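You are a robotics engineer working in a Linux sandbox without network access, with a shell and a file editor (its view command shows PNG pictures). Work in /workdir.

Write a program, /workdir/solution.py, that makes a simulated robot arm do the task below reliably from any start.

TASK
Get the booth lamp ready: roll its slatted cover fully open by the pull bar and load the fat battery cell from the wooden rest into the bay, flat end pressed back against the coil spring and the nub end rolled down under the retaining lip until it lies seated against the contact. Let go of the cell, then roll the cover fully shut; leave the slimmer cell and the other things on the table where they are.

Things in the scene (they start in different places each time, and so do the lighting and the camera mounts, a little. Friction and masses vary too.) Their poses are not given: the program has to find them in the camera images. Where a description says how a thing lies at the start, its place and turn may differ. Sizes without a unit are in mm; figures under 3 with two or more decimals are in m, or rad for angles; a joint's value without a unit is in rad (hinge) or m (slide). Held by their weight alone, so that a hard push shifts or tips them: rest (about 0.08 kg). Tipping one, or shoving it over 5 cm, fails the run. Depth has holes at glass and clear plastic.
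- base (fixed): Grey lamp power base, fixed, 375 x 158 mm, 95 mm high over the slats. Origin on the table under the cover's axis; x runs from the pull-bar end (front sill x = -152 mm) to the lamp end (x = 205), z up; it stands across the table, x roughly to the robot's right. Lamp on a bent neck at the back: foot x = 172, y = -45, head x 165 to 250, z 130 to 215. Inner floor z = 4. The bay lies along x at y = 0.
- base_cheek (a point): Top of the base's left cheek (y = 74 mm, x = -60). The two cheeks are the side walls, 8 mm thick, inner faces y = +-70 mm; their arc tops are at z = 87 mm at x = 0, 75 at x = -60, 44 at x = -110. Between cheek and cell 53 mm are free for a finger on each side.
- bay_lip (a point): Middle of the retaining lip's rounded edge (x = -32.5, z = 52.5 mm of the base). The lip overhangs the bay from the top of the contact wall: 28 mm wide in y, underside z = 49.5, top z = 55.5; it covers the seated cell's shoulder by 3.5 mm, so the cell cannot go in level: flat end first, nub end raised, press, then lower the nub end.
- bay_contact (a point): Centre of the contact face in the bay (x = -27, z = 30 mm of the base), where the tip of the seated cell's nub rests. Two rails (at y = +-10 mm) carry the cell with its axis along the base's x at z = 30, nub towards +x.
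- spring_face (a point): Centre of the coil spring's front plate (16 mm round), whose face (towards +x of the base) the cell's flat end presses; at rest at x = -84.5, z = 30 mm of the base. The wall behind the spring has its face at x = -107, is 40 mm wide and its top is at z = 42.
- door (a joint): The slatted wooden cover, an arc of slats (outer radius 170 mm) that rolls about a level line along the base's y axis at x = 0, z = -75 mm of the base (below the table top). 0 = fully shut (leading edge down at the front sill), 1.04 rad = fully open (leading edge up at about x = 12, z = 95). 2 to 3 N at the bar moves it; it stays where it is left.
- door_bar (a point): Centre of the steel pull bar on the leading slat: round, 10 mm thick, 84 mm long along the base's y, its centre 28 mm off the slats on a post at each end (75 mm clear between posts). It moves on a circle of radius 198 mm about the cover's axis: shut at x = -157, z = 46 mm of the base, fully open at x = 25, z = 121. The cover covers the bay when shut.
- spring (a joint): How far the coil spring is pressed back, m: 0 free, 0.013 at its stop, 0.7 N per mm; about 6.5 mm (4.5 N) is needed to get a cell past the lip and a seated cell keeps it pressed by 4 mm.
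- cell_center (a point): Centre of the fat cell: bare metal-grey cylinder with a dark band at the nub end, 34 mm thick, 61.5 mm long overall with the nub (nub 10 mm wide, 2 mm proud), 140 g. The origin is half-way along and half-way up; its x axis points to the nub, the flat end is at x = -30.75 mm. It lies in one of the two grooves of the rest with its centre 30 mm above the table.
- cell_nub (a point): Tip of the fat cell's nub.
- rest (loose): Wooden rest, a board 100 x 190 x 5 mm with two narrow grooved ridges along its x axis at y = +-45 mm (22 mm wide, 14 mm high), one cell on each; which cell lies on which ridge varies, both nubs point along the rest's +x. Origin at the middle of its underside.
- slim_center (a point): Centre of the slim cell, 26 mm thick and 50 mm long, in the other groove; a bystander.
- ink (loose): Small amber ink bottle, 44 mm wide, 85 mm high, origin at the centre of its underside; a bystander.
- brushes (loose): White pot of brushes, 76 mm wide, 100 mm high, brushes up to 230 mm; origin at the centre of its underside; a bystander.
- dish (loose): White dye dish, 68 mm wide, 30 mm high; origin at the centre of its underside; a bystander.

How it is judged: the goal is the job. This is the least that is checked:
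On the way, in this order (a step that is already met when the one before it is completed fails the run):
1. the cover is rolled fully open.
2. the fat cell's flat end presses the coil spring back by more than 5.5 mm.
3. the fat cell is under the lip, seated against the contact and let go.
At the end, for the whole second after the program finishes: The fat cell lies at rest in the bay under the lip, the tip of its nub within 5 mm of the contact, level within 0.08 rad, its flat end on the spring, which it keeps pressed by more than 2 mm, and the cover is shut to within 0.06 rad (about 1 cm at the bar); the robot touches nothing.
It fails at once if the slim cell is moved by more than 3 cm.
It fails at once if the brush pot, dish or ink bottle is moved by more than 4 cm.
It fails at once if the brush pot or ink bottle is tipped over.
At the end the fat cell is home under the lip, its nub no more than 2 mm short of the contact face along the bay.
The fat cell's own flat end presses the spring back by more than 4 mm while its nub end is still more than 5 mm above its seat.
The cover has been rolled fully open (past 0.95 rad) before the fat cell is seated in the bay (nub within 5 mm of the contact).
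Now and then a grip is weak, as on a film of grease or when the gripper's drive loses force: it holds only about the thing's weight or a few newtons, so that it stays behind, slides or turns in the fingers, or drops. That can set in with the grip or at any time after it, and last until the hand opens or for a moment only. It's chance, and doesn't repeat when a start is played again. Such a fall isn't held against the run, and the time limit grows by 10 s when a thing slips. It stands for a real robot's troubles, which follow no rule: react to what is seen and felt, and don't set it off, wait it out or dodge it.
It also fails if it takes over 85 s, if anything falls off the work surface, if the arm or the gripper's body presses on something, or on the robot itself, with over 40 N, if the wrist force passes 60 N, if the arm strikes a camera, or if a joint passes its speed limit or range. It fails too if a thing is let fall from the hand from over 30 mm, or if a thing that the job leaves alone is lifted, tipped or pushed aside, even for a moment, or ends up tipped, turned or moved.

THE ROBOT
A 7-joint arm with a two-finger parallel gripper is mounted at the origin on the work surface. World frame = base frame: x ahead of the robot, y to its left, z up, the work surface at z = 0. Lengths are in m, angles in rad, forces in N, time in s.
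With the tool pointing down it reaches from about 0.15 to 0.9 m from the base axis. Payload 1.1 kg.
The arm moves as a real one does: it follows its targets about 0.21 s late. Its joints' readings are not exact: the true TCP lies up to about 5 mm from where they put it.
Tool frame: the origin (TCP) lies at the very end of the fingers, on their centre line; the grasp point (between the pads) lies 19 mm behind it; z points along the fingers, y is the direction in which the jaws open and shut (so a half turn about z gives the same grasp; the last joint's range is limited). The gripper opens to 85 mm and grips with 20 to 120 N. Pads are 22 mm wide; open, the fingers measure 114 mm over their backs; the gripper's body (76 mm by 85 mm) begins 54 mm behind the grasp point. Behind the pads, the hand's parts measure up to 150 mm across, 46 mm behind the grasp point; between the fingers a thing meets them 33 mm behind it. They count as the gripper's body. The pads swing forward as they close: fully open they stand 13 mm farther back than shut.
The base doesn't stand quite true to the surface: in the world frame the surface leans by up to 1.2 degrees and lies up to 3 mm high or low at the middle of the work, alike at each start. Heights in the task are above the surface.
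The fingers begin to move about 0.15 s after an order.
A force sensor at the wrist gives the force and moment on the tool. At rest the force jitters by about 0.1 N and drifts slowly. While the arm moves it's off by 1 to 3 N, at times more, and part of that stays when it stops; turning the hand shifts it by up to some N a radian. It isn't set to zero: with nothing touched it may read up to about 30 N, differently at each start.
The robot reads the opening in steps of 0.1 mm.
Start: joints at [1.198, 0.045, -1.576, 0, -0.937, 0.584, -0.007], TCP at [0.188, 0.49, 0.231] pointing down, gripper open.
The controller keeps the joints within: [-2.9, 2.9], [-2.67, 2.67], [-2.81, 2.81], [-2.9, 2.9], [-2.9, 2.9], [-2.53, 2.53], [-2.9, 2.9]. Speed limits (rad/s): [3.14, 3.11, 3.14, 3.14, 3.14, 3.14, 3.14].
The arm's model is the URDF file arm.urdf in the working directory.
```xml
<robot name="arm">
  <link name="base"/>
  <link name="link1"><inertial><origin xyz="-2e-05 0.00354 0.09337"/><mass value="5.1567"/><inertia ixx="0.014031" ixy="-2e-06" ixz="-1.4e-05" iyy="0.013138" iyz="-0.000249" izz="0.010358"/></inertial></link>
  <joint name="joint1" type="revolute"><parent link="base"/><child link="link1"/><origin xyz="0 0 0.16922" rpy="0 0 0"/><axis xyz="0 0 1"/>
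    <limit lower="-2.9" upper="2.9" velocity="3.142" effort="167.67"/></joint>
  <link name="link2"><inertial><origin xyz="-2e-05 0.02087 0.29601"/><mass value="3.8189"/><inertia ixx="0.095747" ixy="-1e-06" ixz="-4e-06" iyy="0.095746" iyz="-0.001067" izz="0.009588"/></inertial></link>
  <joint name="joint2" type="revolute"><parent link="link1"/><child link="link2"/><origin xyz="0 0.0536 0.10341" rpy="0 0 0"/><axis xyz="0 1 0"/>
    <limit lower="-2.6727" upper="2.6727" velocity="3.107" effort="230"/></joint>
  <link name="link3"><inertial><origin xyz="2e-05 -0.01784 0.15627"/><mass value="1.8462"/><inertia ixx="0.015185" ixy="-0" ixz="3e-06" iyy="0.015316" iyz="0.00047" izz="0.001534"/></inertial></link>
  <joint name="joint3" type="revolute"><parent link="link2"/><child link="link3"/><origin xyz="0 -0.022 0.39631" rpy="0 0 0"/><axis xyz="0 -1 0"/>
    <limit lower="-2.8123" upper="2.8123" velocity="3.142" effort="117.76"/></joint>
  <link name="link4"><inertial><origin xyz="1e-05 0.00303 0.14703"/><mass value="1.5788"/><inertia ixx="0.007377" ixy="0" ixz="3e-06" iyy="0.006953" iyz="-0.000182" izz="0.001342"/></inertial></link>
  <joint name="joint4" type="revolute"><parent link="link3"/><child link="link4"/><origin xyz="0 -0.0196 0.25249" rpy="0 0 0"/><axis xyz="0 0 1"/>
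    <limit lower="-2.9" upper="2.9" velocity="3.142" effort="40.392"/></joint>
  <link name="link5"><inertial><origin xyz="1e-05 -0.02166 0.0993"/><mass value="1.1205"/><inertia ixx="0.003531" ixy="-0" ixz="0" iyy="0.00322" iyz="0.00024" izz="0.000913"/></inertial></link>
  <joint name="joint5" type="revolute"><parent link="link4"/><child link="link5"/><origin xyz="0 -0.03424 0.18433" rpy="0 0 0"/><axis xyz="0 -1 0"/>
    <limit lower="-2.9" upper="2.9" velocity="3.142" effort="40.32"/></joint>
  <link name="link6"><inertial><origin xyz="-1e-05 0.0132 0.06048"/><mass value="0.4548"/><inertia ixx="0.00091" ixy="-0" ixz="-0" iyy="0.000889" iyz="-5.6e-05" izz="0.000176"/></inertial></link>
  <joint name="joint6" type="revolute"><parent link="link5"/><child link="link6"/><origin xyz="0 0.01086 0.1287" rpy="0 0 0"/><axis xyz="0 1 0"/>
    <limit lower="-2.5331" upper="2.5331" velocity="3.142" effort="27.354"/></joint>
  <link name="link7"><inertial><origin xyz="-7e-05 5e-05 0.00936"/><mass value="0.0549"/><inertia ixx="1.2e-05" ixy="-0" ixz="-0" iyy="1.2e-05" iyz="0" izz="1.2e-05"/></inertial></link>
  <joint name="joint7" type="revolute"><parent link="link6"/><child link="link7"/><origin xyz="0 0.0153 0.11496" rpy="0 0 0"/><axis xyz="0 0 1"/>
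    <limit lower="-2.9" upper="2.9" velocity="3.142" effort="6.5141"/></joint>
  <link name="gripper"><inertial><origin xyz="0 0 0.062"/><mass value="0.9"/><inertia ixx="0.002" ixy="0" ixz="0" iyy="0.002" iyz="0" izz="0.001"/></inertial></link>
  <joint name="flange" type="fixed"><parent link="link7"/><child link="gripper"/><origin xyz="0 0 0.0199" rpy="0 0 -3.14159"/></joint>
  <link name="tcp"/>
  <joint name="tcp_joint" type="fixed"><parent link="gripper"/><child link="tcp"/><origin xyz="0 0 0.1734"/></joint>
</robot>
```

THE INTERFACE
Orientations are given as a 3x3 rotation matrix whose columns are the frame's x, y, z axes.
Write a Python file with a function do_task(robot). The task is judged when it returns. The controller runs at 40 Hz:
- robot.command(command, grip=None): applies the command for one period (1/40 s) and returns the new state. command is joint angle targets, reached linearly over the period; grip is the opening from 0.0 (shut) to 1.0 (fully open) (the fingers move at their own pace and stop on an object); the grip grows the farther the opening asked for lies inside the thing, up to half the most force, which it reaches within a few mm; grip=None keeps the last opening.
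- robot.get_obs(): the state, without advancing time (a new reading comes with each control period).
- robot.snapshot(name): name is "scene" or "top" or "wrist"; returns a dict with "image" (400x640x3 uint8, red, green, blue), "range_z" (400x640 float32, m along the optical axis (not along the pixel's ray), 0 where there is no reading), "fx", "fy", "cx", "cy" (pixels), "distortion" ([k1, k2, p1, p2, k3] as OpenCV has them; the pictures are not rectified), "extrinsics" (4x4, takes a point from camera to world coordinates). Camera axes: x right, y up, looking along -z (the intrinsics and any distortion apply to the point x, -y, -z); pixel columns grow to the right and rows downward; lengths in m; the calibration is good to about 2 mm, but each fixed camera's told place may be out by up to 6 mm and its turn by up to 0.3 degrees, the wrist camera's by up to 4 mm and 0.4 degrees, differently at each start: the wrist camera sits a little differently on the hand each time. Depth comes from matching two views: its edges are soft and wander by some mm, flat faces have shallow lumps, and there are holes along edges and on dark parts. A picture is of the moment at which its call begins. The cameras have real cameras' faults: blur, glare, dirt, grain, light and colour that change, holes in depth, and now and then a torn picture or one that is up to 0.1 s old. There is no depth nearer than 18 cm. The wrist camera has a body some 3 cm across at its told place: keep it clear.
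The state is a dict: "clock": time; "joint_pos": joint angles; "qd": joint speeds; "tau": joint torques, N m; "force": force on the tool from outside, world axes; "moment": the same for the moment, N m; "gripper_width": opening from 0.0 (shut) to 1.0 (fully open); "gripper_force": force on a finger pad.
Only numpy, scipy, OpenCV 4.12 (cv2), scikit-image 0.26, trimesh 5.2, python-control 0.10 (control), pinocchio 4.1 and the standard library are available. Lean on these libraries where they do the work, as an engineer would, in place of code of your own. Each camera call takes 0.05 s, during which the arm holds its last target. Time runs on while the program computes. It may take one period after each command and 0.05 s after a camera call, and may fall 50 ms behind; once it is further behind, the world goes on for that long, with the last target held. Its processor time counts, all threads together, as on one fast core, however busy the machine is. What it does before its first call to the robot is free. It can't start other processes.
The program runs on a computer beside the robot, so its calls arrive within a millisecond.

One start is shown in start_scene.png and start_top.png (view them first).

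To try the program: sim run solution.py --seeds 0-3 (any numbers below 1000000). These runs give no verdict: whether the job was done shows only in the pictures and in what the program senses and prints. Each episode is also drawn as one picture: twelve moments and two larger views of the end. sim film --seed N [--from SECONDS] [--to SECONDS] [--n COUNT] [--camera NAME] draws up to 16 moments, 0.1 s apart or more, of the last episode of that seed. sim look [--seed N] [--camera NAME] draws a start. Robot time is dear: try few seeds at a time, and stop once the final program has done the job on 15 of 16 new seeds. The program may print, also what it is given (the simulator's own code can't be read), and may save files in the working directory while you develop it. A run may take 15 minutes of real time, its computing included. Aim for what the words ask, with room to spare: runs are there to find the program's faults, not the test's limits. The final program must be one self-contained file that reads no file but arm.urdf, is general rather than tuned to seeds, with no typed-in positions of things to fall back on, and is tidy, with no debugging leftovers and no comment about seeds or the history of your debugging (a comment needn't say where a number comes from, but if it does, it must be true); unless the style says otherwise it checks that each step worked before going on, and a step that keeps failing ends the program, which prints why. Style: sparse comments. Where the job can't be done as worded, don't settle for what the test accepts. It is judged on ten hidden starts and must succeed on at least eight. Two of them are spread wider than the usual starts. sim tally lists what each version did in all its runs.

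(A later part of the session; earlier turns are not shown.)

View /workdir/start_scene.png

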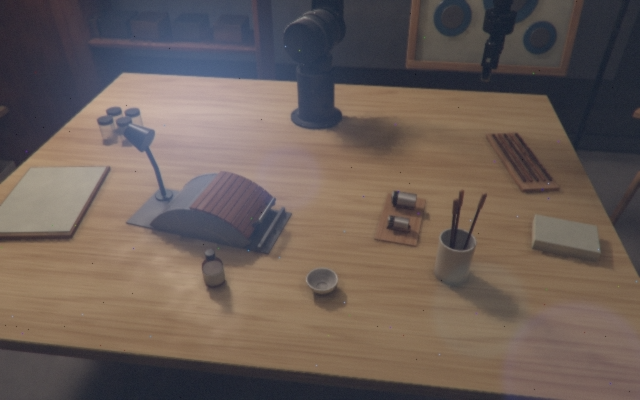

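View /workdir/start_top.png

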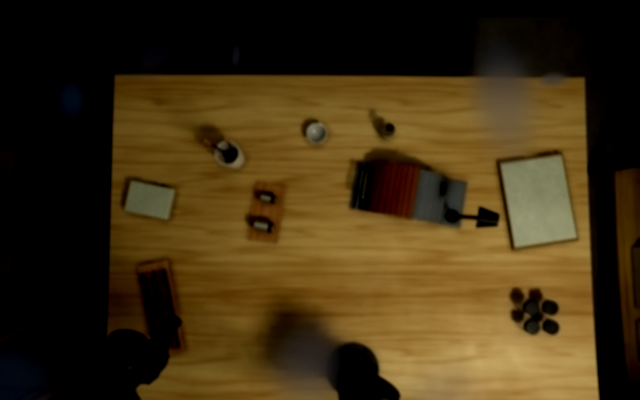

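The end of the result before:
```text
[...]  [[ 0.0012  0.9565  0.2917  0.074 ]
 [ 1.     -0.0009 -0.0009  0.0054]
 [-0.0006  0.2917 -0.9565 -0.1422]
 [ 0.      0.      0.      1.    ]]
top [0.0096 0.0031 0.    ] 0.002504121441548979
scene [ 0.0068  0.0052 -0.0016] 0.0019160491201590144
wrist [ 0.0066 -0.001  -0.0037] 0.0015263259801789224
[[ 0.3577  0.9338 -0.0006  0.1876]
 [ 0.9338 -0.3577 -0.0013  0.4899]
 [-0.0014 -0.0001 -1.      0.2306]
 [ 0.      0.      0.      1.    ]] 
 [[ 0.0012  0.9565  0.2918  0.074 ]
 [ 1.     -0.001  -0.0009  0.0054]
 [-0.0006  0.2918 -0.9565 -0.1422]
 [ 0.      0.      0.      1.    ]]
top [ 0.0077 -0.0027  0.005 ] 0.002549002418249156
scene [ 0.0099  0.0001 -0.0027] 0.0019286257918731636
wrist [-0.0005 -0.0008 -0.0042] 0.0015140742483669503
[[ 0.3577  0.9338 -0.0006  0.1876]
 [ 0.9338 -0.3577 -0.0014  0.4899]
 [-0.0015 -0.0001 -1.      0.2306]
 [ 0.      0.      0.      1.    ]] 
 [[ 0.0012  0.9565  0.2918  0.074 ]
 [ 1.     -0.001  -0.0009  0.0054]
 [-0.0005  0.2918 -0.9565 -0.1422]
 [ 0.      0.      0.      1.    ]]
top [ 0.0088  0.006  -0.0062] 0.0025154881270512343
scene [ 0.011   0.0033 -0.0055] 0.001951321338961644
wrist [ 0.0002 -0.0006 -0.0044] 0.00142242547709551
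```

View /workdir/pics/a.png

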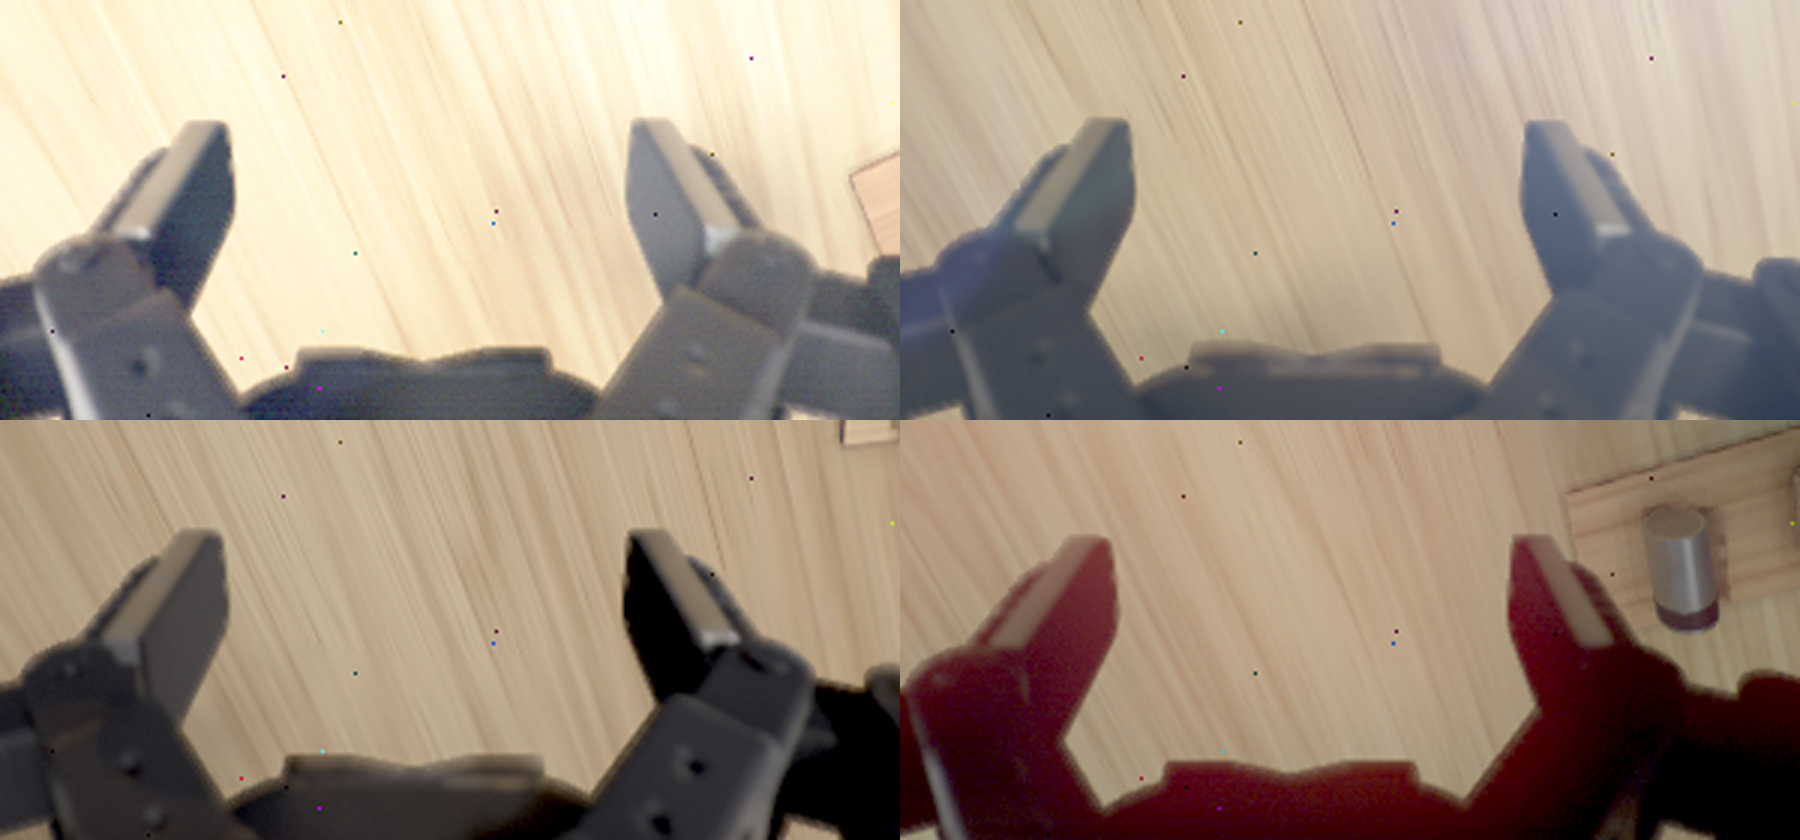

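```bash
cd /workdir; cat > dev/lib0.py <<'E'
import cv2
import numpy as np
import pinocchio as pin
from scipy import ndimage
from scipy.optimize import least_squares
from scipy.spatial.transform import Rotation

DT = 1 / 40
MM = 1e-3
Q_MAX = np.array([2.9, 2.67, 2.81, 2.9, 2.9, 2.53, 2.9]) - 0.06

def pose(p=(0, 0, 0), R=np.eye(3)):
    T = np.eye(4); T[:3, :3], T[:3, 3] = R, p
    return T
def shift(x=0., y=0., z=0.): return pose((x, y, z))
def turn(axis, a): return pose(R=Rotation.from_euler(axis, a).as_matrix())
def apply(T, p): return np.asarray(p) @ T[:3, :3].T + T[:3, 3]
inv = np.linalg.inv
def blend(A, B, s):
    w = pin.log3(A[:3, :3].T @ B[:3, :3])
    return pose(A[:3, 3] + s * (B[:3, 3] - A[:3, 3]), A[:3, :3] @ pin.exp3(s * w))
def ease(s): return s ** 3 * (10 - 15 * s + 6 * s * s)
DOWN = turn('y', np.pi)

class Arm:
    def __init__(self, robot):
        self.robot = robot
        self.model = pin.buildModelFromUrdf('arm.urdf')
        self.data = self.model.createData()
        self.frame = self.model.getFrameId('tcp')
        self.obs = robot.get_obs()
        self.q = np.array(self.obs['joint_pos'])
        self.target = self.fk(self.q)
    def fk(self, q):
        pin.framesForwardKinematics(self.model, self.data, np.asarray(q))
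        return self.data.oMf[self.frame].homogeneous.copy()
    def ik(self, T, q):
        for i in range(30):
            now = self.fk(q)
            e = np.r_[T[:3, 3] - now[:3, 3], pin.log3(T[:3, :3] @ now[:3, :3].T)]
            if i and np.abs(e).max() < 1e-5: break
            J = pin.computeFrameJacobian(self.model, self.data, q, self.frame, pin.LOCAL_WORLD_ALIGNED)
            Ji = J.T @ inv(J @ J.T + 1e-6 * np.eye(6))
            q = np.clip(q + Ji @ e, -Q_MAX, Q_MAX)
        return q
    def step(self, T=None, grip=None):
        if T is not None:
            self.q, self.target = self.ik(T, self.q), T
        self.obs = self.robot.command(self.q, grip)
    def wait(self, t, grip=None):
        for _ in range(round(t / DT)): self.step(None, grip)
    def move(self, T, t, grip=None):
        A = self.target; n = round(t / DT)
        for i in range(1, n + 1): self.step(blend(A, T, ease(i / n)), grip)

def cloud(s):
    h,w=s['range_z'].shape
    uv=np.stack(np.meshgrid(np.arange(w),np.arange(h)),-1).reshape(-1,1,2).astype(np.float32)
    K=np.array([[s['fx'],0,s['cx']],[0,s['fy'],s['cy']],[0,0,1]])
    n=cv2.undistortPoints(uv,K,s['distortion']).reshape(h,w,2)
    z=s['range_z']
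    P=np.stack([n[...,0]*z,-n[...,1]*z,-z],-1)
    return apply(s['extrinsics'],P), z>0

def coarse(s):
    P,ok=cloud(s)
    ok&=(P[...,0]>.15)&(P[...,0]<.9)&(abs(P[...,1])<.7)
    p=P[ok&(abs(P[...,2])<.03)][::5];k=np.ones(len(p),bool);A=np.c_[p[:,:2],np.ones(len(p))]
    for t in(.012,.007,.005,.005):
        c=np.linalg.lstsq(A[k],p[k,2],rcond=None)[0];k=abs(p[:,2]-A@c)<t
    H=P[...,2]-P[...,:2]@c[:2]-c[2]
    L,n=ndimage.label(ok&(H>.05)&(H<.11))
    b=P[L==1+np.argmax(np.bincount(L.ravel())[1:])]
    (cx,cy),(w,h),a=cv2.minAreaRect(b[:,:2].astype(np.float32))
    a=np.radians(a+(90 if w<h else 0))
    if np.sin(a)>0:a+=np.pi
    B=shift(cx,cy,c@[cx,cy,1])@turn('z',a)
    L,n=ndimage.label(ok&(H>.022));cs=[]
    for i in range(1,n+1):
        m=L==i
        if 40<m.sum()<400:
            w,h=sorted(cv2.minAreaRect(P[m][:,:2].astype(np.float32))[1])
            print(m.sum(),P[m].mean(0).round(3),round(w,3),round(h,3),np.percentile(H[m],80).round(3))
            if .03<np.percentile(H[m],80)<.055 and w<.05 and .04<h<.08: cs.append((m.sum(),P[m].mean(0)))
    return B,max(cs,key=lambda c:c[0])[1]
E
cat > dev/rec.py <<'E'
import pickle,time,numpy as np
class Rec:
    def __init__(s,r): s.r=r;s.snaps=[];s.log=[];s.marks=[]
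    def get_obs(s): return s.r.get_obs()
    def command(s,q,grip=None):
        o=s.r.command(q,grip);s.log.append((np.array(q),grip,o));return o
    def snapshot(s,n):
        o=s.r.get_obs();d=s.r.snapshot(n);s.snaps.append((n,o,d));return d
    def save(s,tag):
        f='data/%s_%d.pkl'%(tag,time.time()*1000%1e9);print(f)
        pickle.dump(dict(snaps=s.snaps,log=s.log,marks=s.marks),open(f,'wb'))
E
cat dev/lib0.py dev/rec.py > dev/e1.py; cat >> dev/e1.py <<'E'
def do_task(robot):
    robot=Rec(robot);a=Arm(robot)
    B,c=coarse(robot.snapshot('top'));robot.snapshot('scene');robot.snapshot('wrist')
    print(B.round(3),c);robot.marks=[B,c]
    def shot():
        a.wait(.5);robot.snapshot('wrist');robot.snapshot('wrist');print(a.q.round(2))
    a.move(shift(z=.07)@a.target,.7)
    C=shift(c[0],c[1],.3)@turn('z',-np.pi/2)@DOWN
    a.move(C,2)
    a.move(shift(z=-.18)@C,1.2);shot()
    a.move(shift(z=-.18)@C@turn('z',np.pi/2),1.5);shot()
    a.move(shift(z=-.12)@C,1.5)
    V=B@shift(-.06,0,.17)@DOWN
    a.move(V,1.5);shot()
    a.move(V@turn('z',np.pi/2),1.5);shot()
    a.wait(1,0.);shot()
    robot.save('e1')
E
python - <<'E'
import sys,glob,pickle
sys.path.insert(0,'dev')
from lib0 import *
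for f in sorted(glob.glob('data/g_*')):
    B,c=coarse(pickle.load(open(f,'rb'))['top']);print(B[:3,3],B[:3,0],c)
E
```

```text
43 [0.819 0.162 0.029] 0.021 0.052 0.028
231 [0.712 0.349 0.083] 0.06 0.08 0.101
120 [0.678 0.31  0.064] 0.029 0.072 0.084
208 [0.526 0.221 0.042] 0.037 0.067 0.047
113 [0.437 0.208 0.035] 0.025 0.049 0.039
318 [ 0.422 -0.43   0.187] 0.054 0.166 0.201
73 [ 0.433 -0.405  0.07 ] 0.013 0.033 0.098
193 [ 0.209 -0.559  0.057] 0.047 0.067 0.064
209 [ 0.207 -0.618  0.057] 0.047 0.071 0.064
88 [ 0.16  -0.554  0.057] 0.021 0.046 0.063
63 [ 0.159 -0.624  0.057] 0.02 0.063 0.065
[ 0.53421873 -0.23742722  0.00113585] [-0.28778847 -0.957694    0.        ] [0.52648992 0.22098765 0.04176436]
45 [0.788 0.177 0.03 ] 0.023 0.054 0.029
199 [0.579 0.362 0.042] 0.036 0.068 0.046
393 [ 0.482 -0.25   0.169] 0.069 0.082 0.2
109 [0.496 0.391 0.034] 0.025 0.051 0.037
145 [ 0.21  -0.561  0.054] 0.047 0.066 0.063
209 [ 0.212 -0.62   0.051] 0.046 0.075 0.061
109 [ 0.161 -0.557  0.056] 0.023 0.045 0.064
94 [ 0.16  -0.615  0.054] 0.024 0.071 0.064
[ 5.79088867e-01 -6.72485381e-02  5.00833449e-04] [-0.23113247 -0.97292229  0.        ] [0.5793773  0.36223242 0.04246369]
189 [0.539 0.356 0.044] 0.033 0.068 0.046
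391 [ 0.52  -0.265  0.17 ] 0.062 0.13 0.2
110 [0.451 0.375 0.037] 0.025 0.054 0.038
189 [ 0.209 -0.563  0.063] 0.045 0.061 0.063
196 [ 0.21  -0.622  0.062] 0.045 0.071 0.063
93 [ 0.161 -0.559  0.063] 0.023 0.043 0.063
104 [ 0.16  -0.619  0.064] 0.023 0.054 0.063
136 [0.223 0.42  0.667] 0.01 0.036 0.671
[ 0.55201906 -0.04815724  0.00551576] [ 0.0337927  -0.99942886  0.        ] [0.5390261  0.35619628 0.04431377]
339 [ 0.464 -0.237  0.157] 0.062 0.13 0.2
115 [0.421 0.301 0.028] 0.023 0.051 0.038
225 [0.333 0.307 0.034] 0.038 0.062 0.045
219 [ 0.207 -0.614  0.046] 0.05 0.075 0.064
86 [ 0.201 -0.561  0.047] 0.04 0.057 0.064
70 [ 0.16  -0.553  0.047] 0.019 0.043 0.064
76 [ 0.159 -0.61   0.044] 0.018 0.06 0.063
[ 0.44668475 -0.02454445 -0.00686782] [ 0.274803   -0.96150055  0.        ] [0.3332567  0.30672661 0.03414491]
```

```bash
cd /workdir; sim run dev/e1.py --seeds 0-1 | grep -v '^    [0-9]'; cat > dev/show.py <<'E'
import sys,pickle;sys.path.insert(0,'dev')
from lib0 import *
d=pickle.load(open(sys.argv[1],'rb'));idx=[int(i) for i in sys.argv[2].split(',')]
rows=[]
for i in idx:
    n,o,s=d['snaps'][i];P,ok=cloud(s)
    c=cv2.applyColorMap(np.clip((P[...,2]+.01)/.13*255,0,255).astype(np.uint8),cv2.COLORMAP_TURBO);c[~ok]=0
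    rows.append(np.hstack([s['image'][...,::-1],c]))
cv2.imwrite('pics/a.png',np.vstack(rows))
E
python dev/show.py $(ls data/e1* | head -1) 3,5,7,9,11
```

View /workdir/pics/a.png

```text
seed 0: ran (15.54 s, 0.19 s of it while the program computed)
  peaks (forces smoothed over 0.04 s; joint_speed as a share of its limit): {'wrist_N': 0.99, 'joint_speed': 0.57}
  printed:
    [[-0.266  0.964  0.     0.534]
     [-0.964 -0.266  0.    -0.236]
     [ 0.     0.     1.     0.001]
     [ 0.     0.     0.     1.   ]] [0.5265543  0.21985346 0.04143409]
    [ 0.39  0.23 -1.61  0.   -0.82  0.48 -1.18]
    [ 0.39  0.23 -1.61  0.   -0.82  0.48  0.39]
    [-0.32  0.2  -1.53 -0.   -0.86  0.55 -1.62]
    [-0.32  0.2  -1.53  0.   -0.86  0.55 -0.05]
    [-0.32  0.2  -1.53  0.   -0.86  0.55 -0.05]
    data/e1_215446972.pkl
seed 1: ran (15.45 s, 0.1 s of it while the program computed)
  peaks (forces smoothed over 0.04 s; joint_speed as a share of its limit): {'wrist_N': 0.75, 'joint_speed': 0.57}
  printed:
    [[ 0.29   0.957  0.     0.446]
     [-0.957  0.29   0.    -0.026]
     [ 0.     0.     1.    -0.007]
     [ 0.     0.     0.     1.   ]] [0.33265725 0.30624759 0.03483456]
    [ 0.74 -0.04 -1.89  0.   -0.9   0.39 -0.84]
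    [ 0.74 -0.04 -1.89  0.   -0.9   0.39  0.74]
    [ 0.07 -0.14 -1.89 -0.   -0.96  0.44 -1.8 ]
    [ 0.07 -0.14 -1.89  0.   -0.96  0.44 -0.23]
    [ 0.07 -0.14 -1.89  0.   -0.96  0.44 -0.23]
    data/e1_215446562.pkl
seed 0 drawn, picture: /workdir/pics/film_6_0.png
seed 1 drawn, picture: /workdir/pics/film_6_1.png
2 run
```

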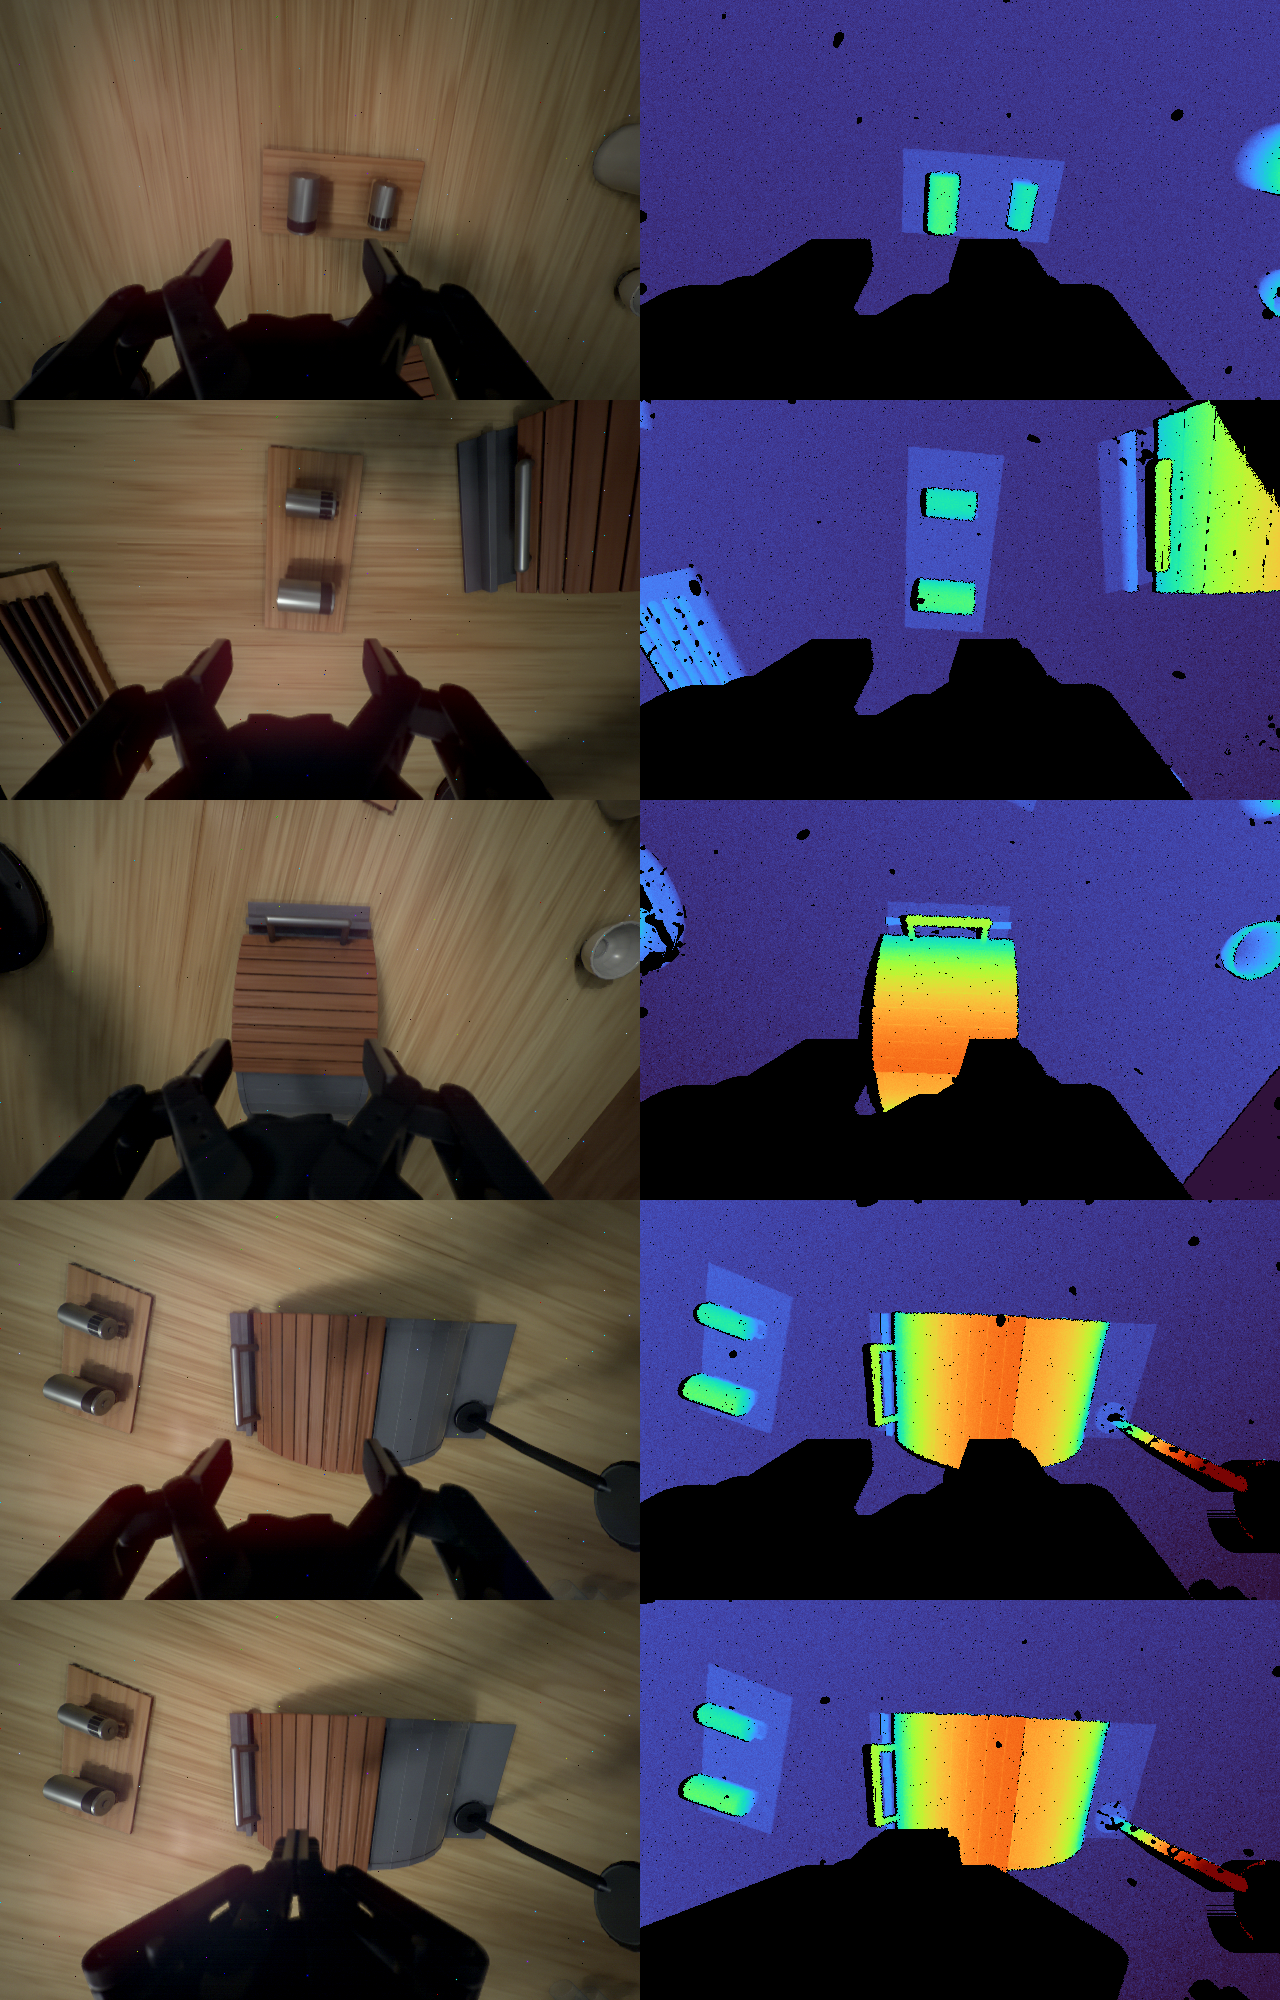

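```bash
cd /workdir; python -c "import matplotlib; print(matplotlib.__version__)"; cat > dev/a1.py <<'E'
import sys,pickle,glob;sys.path.insert(0,'dev')
from lib0 import *
np.set_printoptions(precision=4,suppress=True,linewidth=160)
class R0:
    def get_obs(s): return {'joint_pos':np.zeros(7)}
a=Arm(R0())
def plane(p):
    p=p[abs(p[:,2])<.02];A=np.c_[p[:,:2],np.ones(len(p))];k=np.ones(len(p),bool)
    for t in(.008,.004,.003,.002,.002):
        c=np.linalg.lstsq(A[k],p[k,2],rcond=None)[0];k=abs(p[:,2]-A@c)<t
    return c,(p[:,2]-A@c)[k].std()
for f in sorted(glob.glob('data/e1*')):
    d=pickle.load(open(f,'rb'));B,c0=d['marks']
    for i in range(3,13):
        n,o,s=d['snaps'][i];P,ok=cloud(s);p=P[ok]
        ctr=c0 if i<7 else B[:3,3]
        c,sd=plane(p[np.linalg.norm(p[:,:2]-ctr[:2],axis=1)<.3]-[*ctr[:2],0])
        print(i,'plane',c,sd,end=' ')
        if i<7:
            q=p[(np.linalg.norm(p[:,:2]-c0[:2],axis=1)<.045)&(p[:,2]>c[2]+.03)]
            def res(x):
                u=np.array([np.cos(x[2]),np.sin(x[2]),0]);v=q-[x[0],c0[1],x[1]]
                return np.linalg.norm(np.cross(v,u),axis=1)-.017
            r=least_squares(res,[c0[0],.03,-1.57],loss='cauchy',f_scale=.001)
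            u=np.array([np.cos(r.x[2]),np.sin(r.x[2]),0]);t=((q-[r.x[0],c0[1],r.x[1]])@u)[abs(r.fun)<.002]
            print('cell',r.x,r.x[1]-c[2],np.percentile(t,[1,99]),np.median(abs(r.fun)))
        else:
            q=apply(inv(B),p);q=q[(q[:,0]>-.125)&(q[:,0]<-.005)&(abs(q[:,1])<.09)&(q[:,2]>.03)]
            def res(x):
                w=apply(inv(shift(x[0],0,x[1])@turn('z',x[2])@turn('x',x[3])),q);return np.hypot(w[:,0],w[:,2]+.075)-.17
            r=least_squares(res,[0,0,0,0],loss='cauchy',f_scale=.001);x=r.x
            w=apply(inv(shift(x[0],0,x[1])@turn('z',x[2])@turn('x',x[3])),q)[abs(r.fun)<.002]
            print('cover',r.x,r.x[1]+B[2,3]-c[2],np.percentile(w[:,1],[1,99]),np.median(abs(r.fun)))
    L=d['log']
    for k in range(100,260,6):
        q,g,o=L[k];print(k,(a.fk(q)[:3,3])*1e3,(a.fk(o['joint_pos'])[:3,3]-a.fk(q)[:3,3])*1e3,o['force']-L[0][2]['force'],o['moment']-L[0][2]['moment'])
    print([ (round(o['gripper_width'],3),round(o['gripper_force'],1)) for q,g,o in L[-60:-20]])
E
python dev/a1.py
```

View /workdir/pics/film_6_1.png

```text
3.11.2
3 plane [ 0.0015  0.0022 -0.0038] 0.000798019162305024 cell [ 0.3336  0.0255 -1.6449] 0.029381769587017027 [-0.0228  0.0347] 0.0004243074815654911
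4 plane [ 0.0015  0.0022 -0.0038] 0.0007970293578033456 cell [ 0.3336  0.0256 -1.642 ] 0.029415796269186858 [-0.0227  0.035 ] 0.0004426069319642782
5 plane [ 0.0017  0.0042 -0.0038] 0.0008015673741480877 cell [ 0.3323  0.0256 -1.6447] 0.02942316919211015 [-0.0251  0.0317] 0.0004571107572061417
6 plane [ 0.0018  0.0043 -0.0038] 0.0007990532002953247 cell [ 0.3322  0.0255 -1.6424] 0.02937925804493762 [-0.0252  0.0318] 0.00044923816425820537
7 plane [ 0.0041  0.0055 -0.0035] 0.0008625378071865087 cover [ 0.0153  0.0031 -0.0341  0.0052] -0.00010686642924116274 [-0.0756  0.0764] 0.0005567138224319007
8 plane [ 0.0041  0.0055 -0.0035] 0.0008630670363092937 cover [ 0.0153  0.0031 -0.0349  0.0059] -0.00014300874188174096 [-0.0757  0.0763] 0.0005444093126666383
9 plane [ 0.0036  0.0075 -0.0037] 0.0008639494073765945 cover [ 0.0114  0.0029 -0.0349  0.0058] -0.00021330453343832313 [-0.0747  0.0768] 0.00048591861467489617
10 plane [ 0.0036  0.0075 -0.0037] 0.0008631679970153935 cover [ 0.0115  0.0029 -0.0343  0.0062] -0.00018295853311227567 [-0.0746  0.077 ] 0.0004938491735475975
11 plane [ 0.0036  0.0076 -0.0037] 0.0008685628205339803 cover [ 0.0115  0.003  -0.0333  0.0055] -0.0001426486780887158 [-0.0645  0.0772] 0.0004976824115363043
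12 plane [ 0.0036  0.0075 -0.0036] 0.0008638050584021509 cover [ 0.0114  0.0029 -0.0355  0.0062] -0.00020269973964616743 [-0.0645  0.0771] 0.000493243662222087
100 [331.8083 307.3217 300.0035] [-7.5491  9.1954  1.5473] [0.7876 0.0177 0.4021] [-0.0201 -0.048   0.0497]
106 [332.6545 306.2511 300.    ] [-2.875   3.5555  1.1068] [0.5818 0.9581 0.1102] [-0.018  -0.0468  0.0576]
112 [332.6568 306.2471 298.2702] [-0.919   1.0086  2.1105] [0.6232 0.5909 0.2579] [-0.0098 -0.0438  0.0597]
118 [332.6491 306.2402 285.101 ] [-0.6249  0.2403 13.1816] [0.7038 0.7804 0.5149] [ 0.005  -0.0441  0.051 ]
124 [332.6573 306.2476 256.4986] [-0.7618 -0.2347 31.6909] [0.3538 1.089  0.4539] [-0.0039 -0.0417  0.0604]
130 [332.6573 306.2476 217.0231] [-0.0077  0.2451 48.3557] [0.8176 0.9366 0.7529] [-0.0054 -0.0274  0.0558]
136 [332.6573 306.2476 175.8478] [ 0.1453  0.3399 54.3242] [ 0.8255  0.5955 -0.7331] [-0.0092 -0.0366  0.0526]
142 [332.6573 306.2476 142.8053] [-0.0086  0.1846 48.024 ] [ 0.8799  1.3072 -0.0137] [-0.0097 -0.0394  0.0516]
148 [332.6541 306.2447 124.4334] [-0.5353 -0.2774 31.8076] [-0.4185  0.7778 -1.4528] [-0.0119 -0.0338  0.0502]
154 [332.6572 306.2476 120.0158] [-0.4882 -0.312  13.4047] [ 0.458   1.1541 -0.4772] [-0.005  -0.0438  0.0619]
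160 [332.6573 306.2476 120.    ] [-0.1668 -0.1069  3.9096] [ 0.6634  0.6049 -0.3802] [-0.0156 -0.0389  0.0564]
166 [332.6573 306.2476 120.    ] [0.2572 0.2807 1.5765] [0.572  0.9018 0.3331] [-0.0067 -0.0443  0.0652]
172 [332.6573 306.2476 120.    ] [0.27   0.2997 0.8045] [0.7086 0.8711 0.1395] [-0.0083 -0.0409  0.0586]
178 [332.6573 306.2476 120.    ] [0.0542 0.0759 0.1711] [0.4698 0.8702 0.2716] [-0.0101 -0.0475  0.0561]
184 [332.6573 306.2476 120.    ] [0.0166 0.0481 0.0716] [0.3871 0.8429 0.097 ] [-0.0088 -0.0342  0.0592]
190 [332.6573 306.2475 120.    ] [-0.0047  0.024   0.0181] [0.2419 0.8818 0.1515] [-0.0054 -0.0281  0.0543]
196 [332.6573 306.2475 120.    ] [-0.0342  0.0221 -0.0102] [0.4968 1.0819 0.3441] [-0.0014 -0.0283  0.0333]
202 [332.6573 306.2475 120.    ] [-0.0121  0.0292  0.0144] [-0.1908  0.0501 -0.5711] [-0.0019 -0.0086  0.0093]
208 [332.6573 306.2475 120.    ] [0.0289 0.0413 0.0449] [ 0.0058 -0.1768  0.779 ] [ 0.0118  0.0145 -0.0281]
214 [332.6573 306.2475 120.    ] [-0.0314  0.0311  0.0119] [-0.7959 -0.113   0.0839] [ 0.0438  0.026  -0.042 ]
220 [332.6573 306.2475 120.    ] [0.002  0.0356 0.04  ] [-2.0223 -0.1221  0.076 ] [ 0.0523  0.0467 -0.0504]
226 [332.6573 306.2476 120.    ] [-0.0085  0.0542  0.0409] [-3.0359 -0.4236 -0.0184] [ 0.0788  0.0453 -0.0556]
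232 [332.6573 306.2476 120.    ] [-0.0204  0.0343  0.007 ] [-2.4679  0.1983  0.1264] [ 0.0915  0.0431 -0.054 ]
238 [332.6573 306.2476 120.    ] [-0.0148  0.025   0.0195] [-2.7915  0.0652  0.4016] [ 0.1035  0.0439 -0.0554]
244 [332.6573 306.2476 120.    ] [-0.0272  0.0539  0.016 ] [-2.6133  0.2267  0.3307] [ 0.1005  0.0354 -0.0458]
250 [332.6573 306.2476 120.    ] [-0.0197  0.0317  0.0287] [-2.8628  0.1586  0.3473] [ 0.1026  0.0451 -0.0458]
256 [332.6573 306.2476 120.0027] [-0.0215  0.0364  0.0012] [-2.715   0.1006  0.3314] [ 0.1059  0.0443 -0.0506]
[(1.0, 0.0), (1.0, 0.0), (1.0, 0.0), (1.0, 0.0), (1.0, 0.0), (1.0, 0.0), (0.973, 0.0), (0.935, 0.0), (0.896, 0.0), (0.857, 0.0), (0.817, 0.0), (0.776, 0.0), (0.734, 0.0), (0.691, 0.0), (0.647, 0.0), (0.604, 0.0), (0.559, 0.0), (0.514, 0.0), (0.469, 0.0), (0.423, 0.0), (0.378, 0.0), (0.33, 0.0), (0.283, 0.0), (0.237, 0.0), (0.19, 0.0), (0.144, 0.0), (0.099, 0.0), (0.054, 0.0), (0.013, 0.0), (0.003, 0.0), (0.0, 0.0), (0.0, 0.0), (0.0, 0.0), (0.0, 0.0), (0.0, 0.0), (0.0, 0.0), (0.0, 0.0), (0.0, 0.0), (0.0, 0.0), (0.0, 0.0)]
3 plane [-0.0016  0.0046 -0.0032] 0.0007968846181603285 cell [ 0.5264  0.0264 -1.4195] 0.029597178735175658 [-0.0269  0.0312] 0.0004442451901648693
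4 plane [-0.0016  0.0046 -0.0032] 0.0007975339137957155 cell [ 0.5264  0.0264 -1.4183] 0.02963062996769409 [-0.0268  0.0306] 0.0004415257770052604
5 plane [ 0.003   0.0104 -0.0032] 0.0007965527378842345 cell [ 0.5213  0.0264 -1.4191] 0.029653489716413267 [-0.0264  0.0309] 0.00041627479831896075
6 plane [ 0.003   0.0104 -0.0032] 0.0007941727190299554 cell [ 0.5213  0.0264 -1.4252] 0.029641250749483015 [-0.0263  0.031 ] 0.00045756515507578213
7 plane [ 0.0021  0.0087 -0.0044] 0.0008779286966187737 cover [ 0.0181 -0.0054 -0.0313 -0.0007] -4.4294978055955947e-07 [-0.079   0.0733] 0.000640797609520044
8 plane [ 0.0021  0.0087 -0.0044] 0.0008760906262457721 cover [ 0.0181 -0.0054 -0.03   -0.0013] 1.7903797627238233e-05 [-0.0789  0.0734] 0.0006596471326331121
9 plane [ 0.0079  0.013  -0.0047] 0.000881421767357838 cover [ 0.0166 -0.0058 -0.0333  0.0052] -0.00012363628994908633 [-0.0823  0.0703] 0.0005625465373162164
10 plane [ 0.0077  0.0129 -0.0047] 0.0008792885990351397 cover [ 0.0165 -0.0058 -0.0335  0.0051] -0.00013523128021796903 [-0.0822  0.0703] 0.0005677725955417628
11 plane [ 0.0079  0.0129 -0.0047] 0.0008777856750754314 cover [ 0.0165 -0.0058 -0.0352  0.005 ] -0.00011500970892974922 [-0.0719  0.0701] 0.0005720516702359124
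12 plane [ 0.0079  0.0129 -0.0047] 0.0008747645679011102 cover [ 0.0165 -0.0059 -0.0353  0.0056] -0.00013718961001792963 [-0.0718  0.0702] 0.000575610279221983
100 [524.5709 221.4321 300.0033] [-19.9175  13.0285   1.9623] [-0.6358  0.094  -0.1235] [ 0.0552 -0.0231 -0.0021]
106 [526.5478 219.8586 300.    ] [-8.7739  4.3867  1.7804] [-0.756   0.1304  0.3471] [ 0.0564 -0.0165  0.0058]
112 [526.5537 219.8532 298.2702] [-2.9925  1.1395  2.6387] [-0.9088  0.087  -0.2602] [ 0.0738 -0.0083  0.0032]
118 [526.5448 219.8496 285.1012] [-1.1676  0.5957 14.3451] [-1.2287  0.137   0.0741] [0.0674 0.0085 0.0029]
124 [526.5543 219.8535 256.4986] [ 1.1372  1.0559 34.1286] [-1.8407  0.0614  1.1323] [0.0798 0.0045 0.0044]
130 [526.5543 219.8535 217.0231] [ 0.7404  0.6437 47.4667] [-1.2037 -0.8165  0.2624] [0.088  0.013  0.0075]
136 [526.5543 219.8535 175.8478] [ 0.6114  0.5147 52.9942] [-1.6065 -0.1687  0.1698] [0.0768 0.0018 0.001 ]
142 [526.5543 219.8535 142.8053] [ 0.342   0.3644 46.6863] [-0.6392  0.4162 -0.5235] [0.0885 0.0074 0.0073]
148 [526.551  219.8521 124.4332] [-0.2049  0.1295 30.4172] [-1.5582  0.8846 -0.1586] [ 0.0882 -0.0049 -0.0031]
154 [526.5543 219.8535 120.0158] [-0.4675 -0.0555 12.4254] [-1.3828 -0.5229 -0.6417] [0.0847 0.0049 0.0038]
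160 [526.5543 219.8535 120.    ] [-0.0947  0.0312  3.6057] [-1.2147  0.2294 -0.3929] [ 0.0801 -0.0038 -0.0007]
166 [526.5543 219.8535 120.    ] [0.3892 0.2151 1.6065] [-1.3095  0.2926 -0.3058] [0.0712 0.0019 0.001 ]
172 [526.5543 219.8535 120.    ] [0.3326 0.1588 0.8364] [-1.3632  0.0269 -0.0916] [0.0792 0.0162 0.0058]
178 [526.5543 219.8535 120.    ] [0.0721 0.0886 0.2107] [-1.3363  0.1003  0.0306] [0.0817 0.0078 0.0015]
184 [526.5543 219.8534 120.    ] [0.0575 0.0433 0.0911] [-1.2558  0.031  -0.0552] [0.0712 0.0144 0.0032]
190 [526.5543 219.8534 120.    ] [-0.0097  0.0311  0.0161] [-1.472  -0.508  -0.3764] [0.067  0.0021 0.0031]
196 [526.5543 219.8534 120.    ] [0.0211 0.0596 0.0292] [-0.5114  0.1429 -0.6543] [ 0.0568 -0.0038  0.0012]
202 [526.5543 219.8534 120.    ] [0.018  0.0271 0.0256] [-0.527   0.0953  0.0769] [ 0.0258 -0.0112  0.0007]
208 [526.5543 219.8534 120.    ] [0.0025 0.0264 0.0122] [0.3697 0.3658 0.2254] [-0.0239 -0.0023  0.0014]
214 [526.5543 219.8534 120.    ] [0.0191 0.0498 0.0214] [ 2.0884 -1.0378  0.2245] [-0.0729  0.0193  0.0153]
220 [526.5543 219.8534 120.    ] [0.0121 0.0271 0.03  ] [ 2.639  -1.5342  0.5442] [-0.1233  0.0446  0.0275]
226 [526.5543 219.8534 120.    ] [0.0112 0.0198 0.0208] [ 2.623  -1.373   0.3533] [-0.1387  0.0726  0.0518]
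232 [526.5543 219.8535 120.    ] [0.0141 0.0337 0.0272] [ 2.7181 -3.1336  0.295 ] [-0.164   0.0886  0.0668]
238 [526.5543 219.8535 120.    ] [-0.0012  0.0285  0.0275] [ 2.7726 -2.6927  0.0323] [-0.1625  0.1139  0.0616]
244 [526.5543 219.8535 120.    ] [0.0251 0.0376 0.0298] [ 2.6718 -2.8172  0.0069] [-0.1682  0.1187  0.078 ]
250 [526.5543 219.8535 120.    ] [-0.021   0.0461  0.0318] [ 2.9503 -2.7098  0.0145] [-0.1607  0.1231  0.0716]
256 [526.5543 219.8535 120.0027] [-0.0224  0.0378  0.009 ] [ 2.7765 -2.6358  0.0655] [-0.161   0.1141  0.0781]
[(1.0, 0.0), (1.0, 0.0), (1.0, 0.0), (1.0, 0.0), (1.0, 0.0), (1.0, 0.0), (0.973, 0.0), (0.935, 0.0), (0.896, 0.0), (0.857, 0.0), (0.817, 0.0), (0.776, 0.0), (0.734, 0.0), (0.691, 0.0), (0.647, 0.0), (0.604, 0.0), (0.559, 0.0), (0.514, 0.0), (0.469, 0.0), (0.423, 0.0), (0.378, 0.0), (0.33, 0.0), (0.283, 0.0), (0.237, 0.0), (0.19, 0.0), (0.144, 0.0), (0.099, 0.0), (0.054, 0.0), (0.013, 0.0), (0.003, 0.0), (0.0, 0.0), (0.0, 0.0), (0.0, 0.0), (0.0, 0.0), (0.0, 0.0), (0.0, 0.0), (0.0, 0.0), (0.0, 0.0), (0.0, 0.0), (0.0, 0.0)]
```

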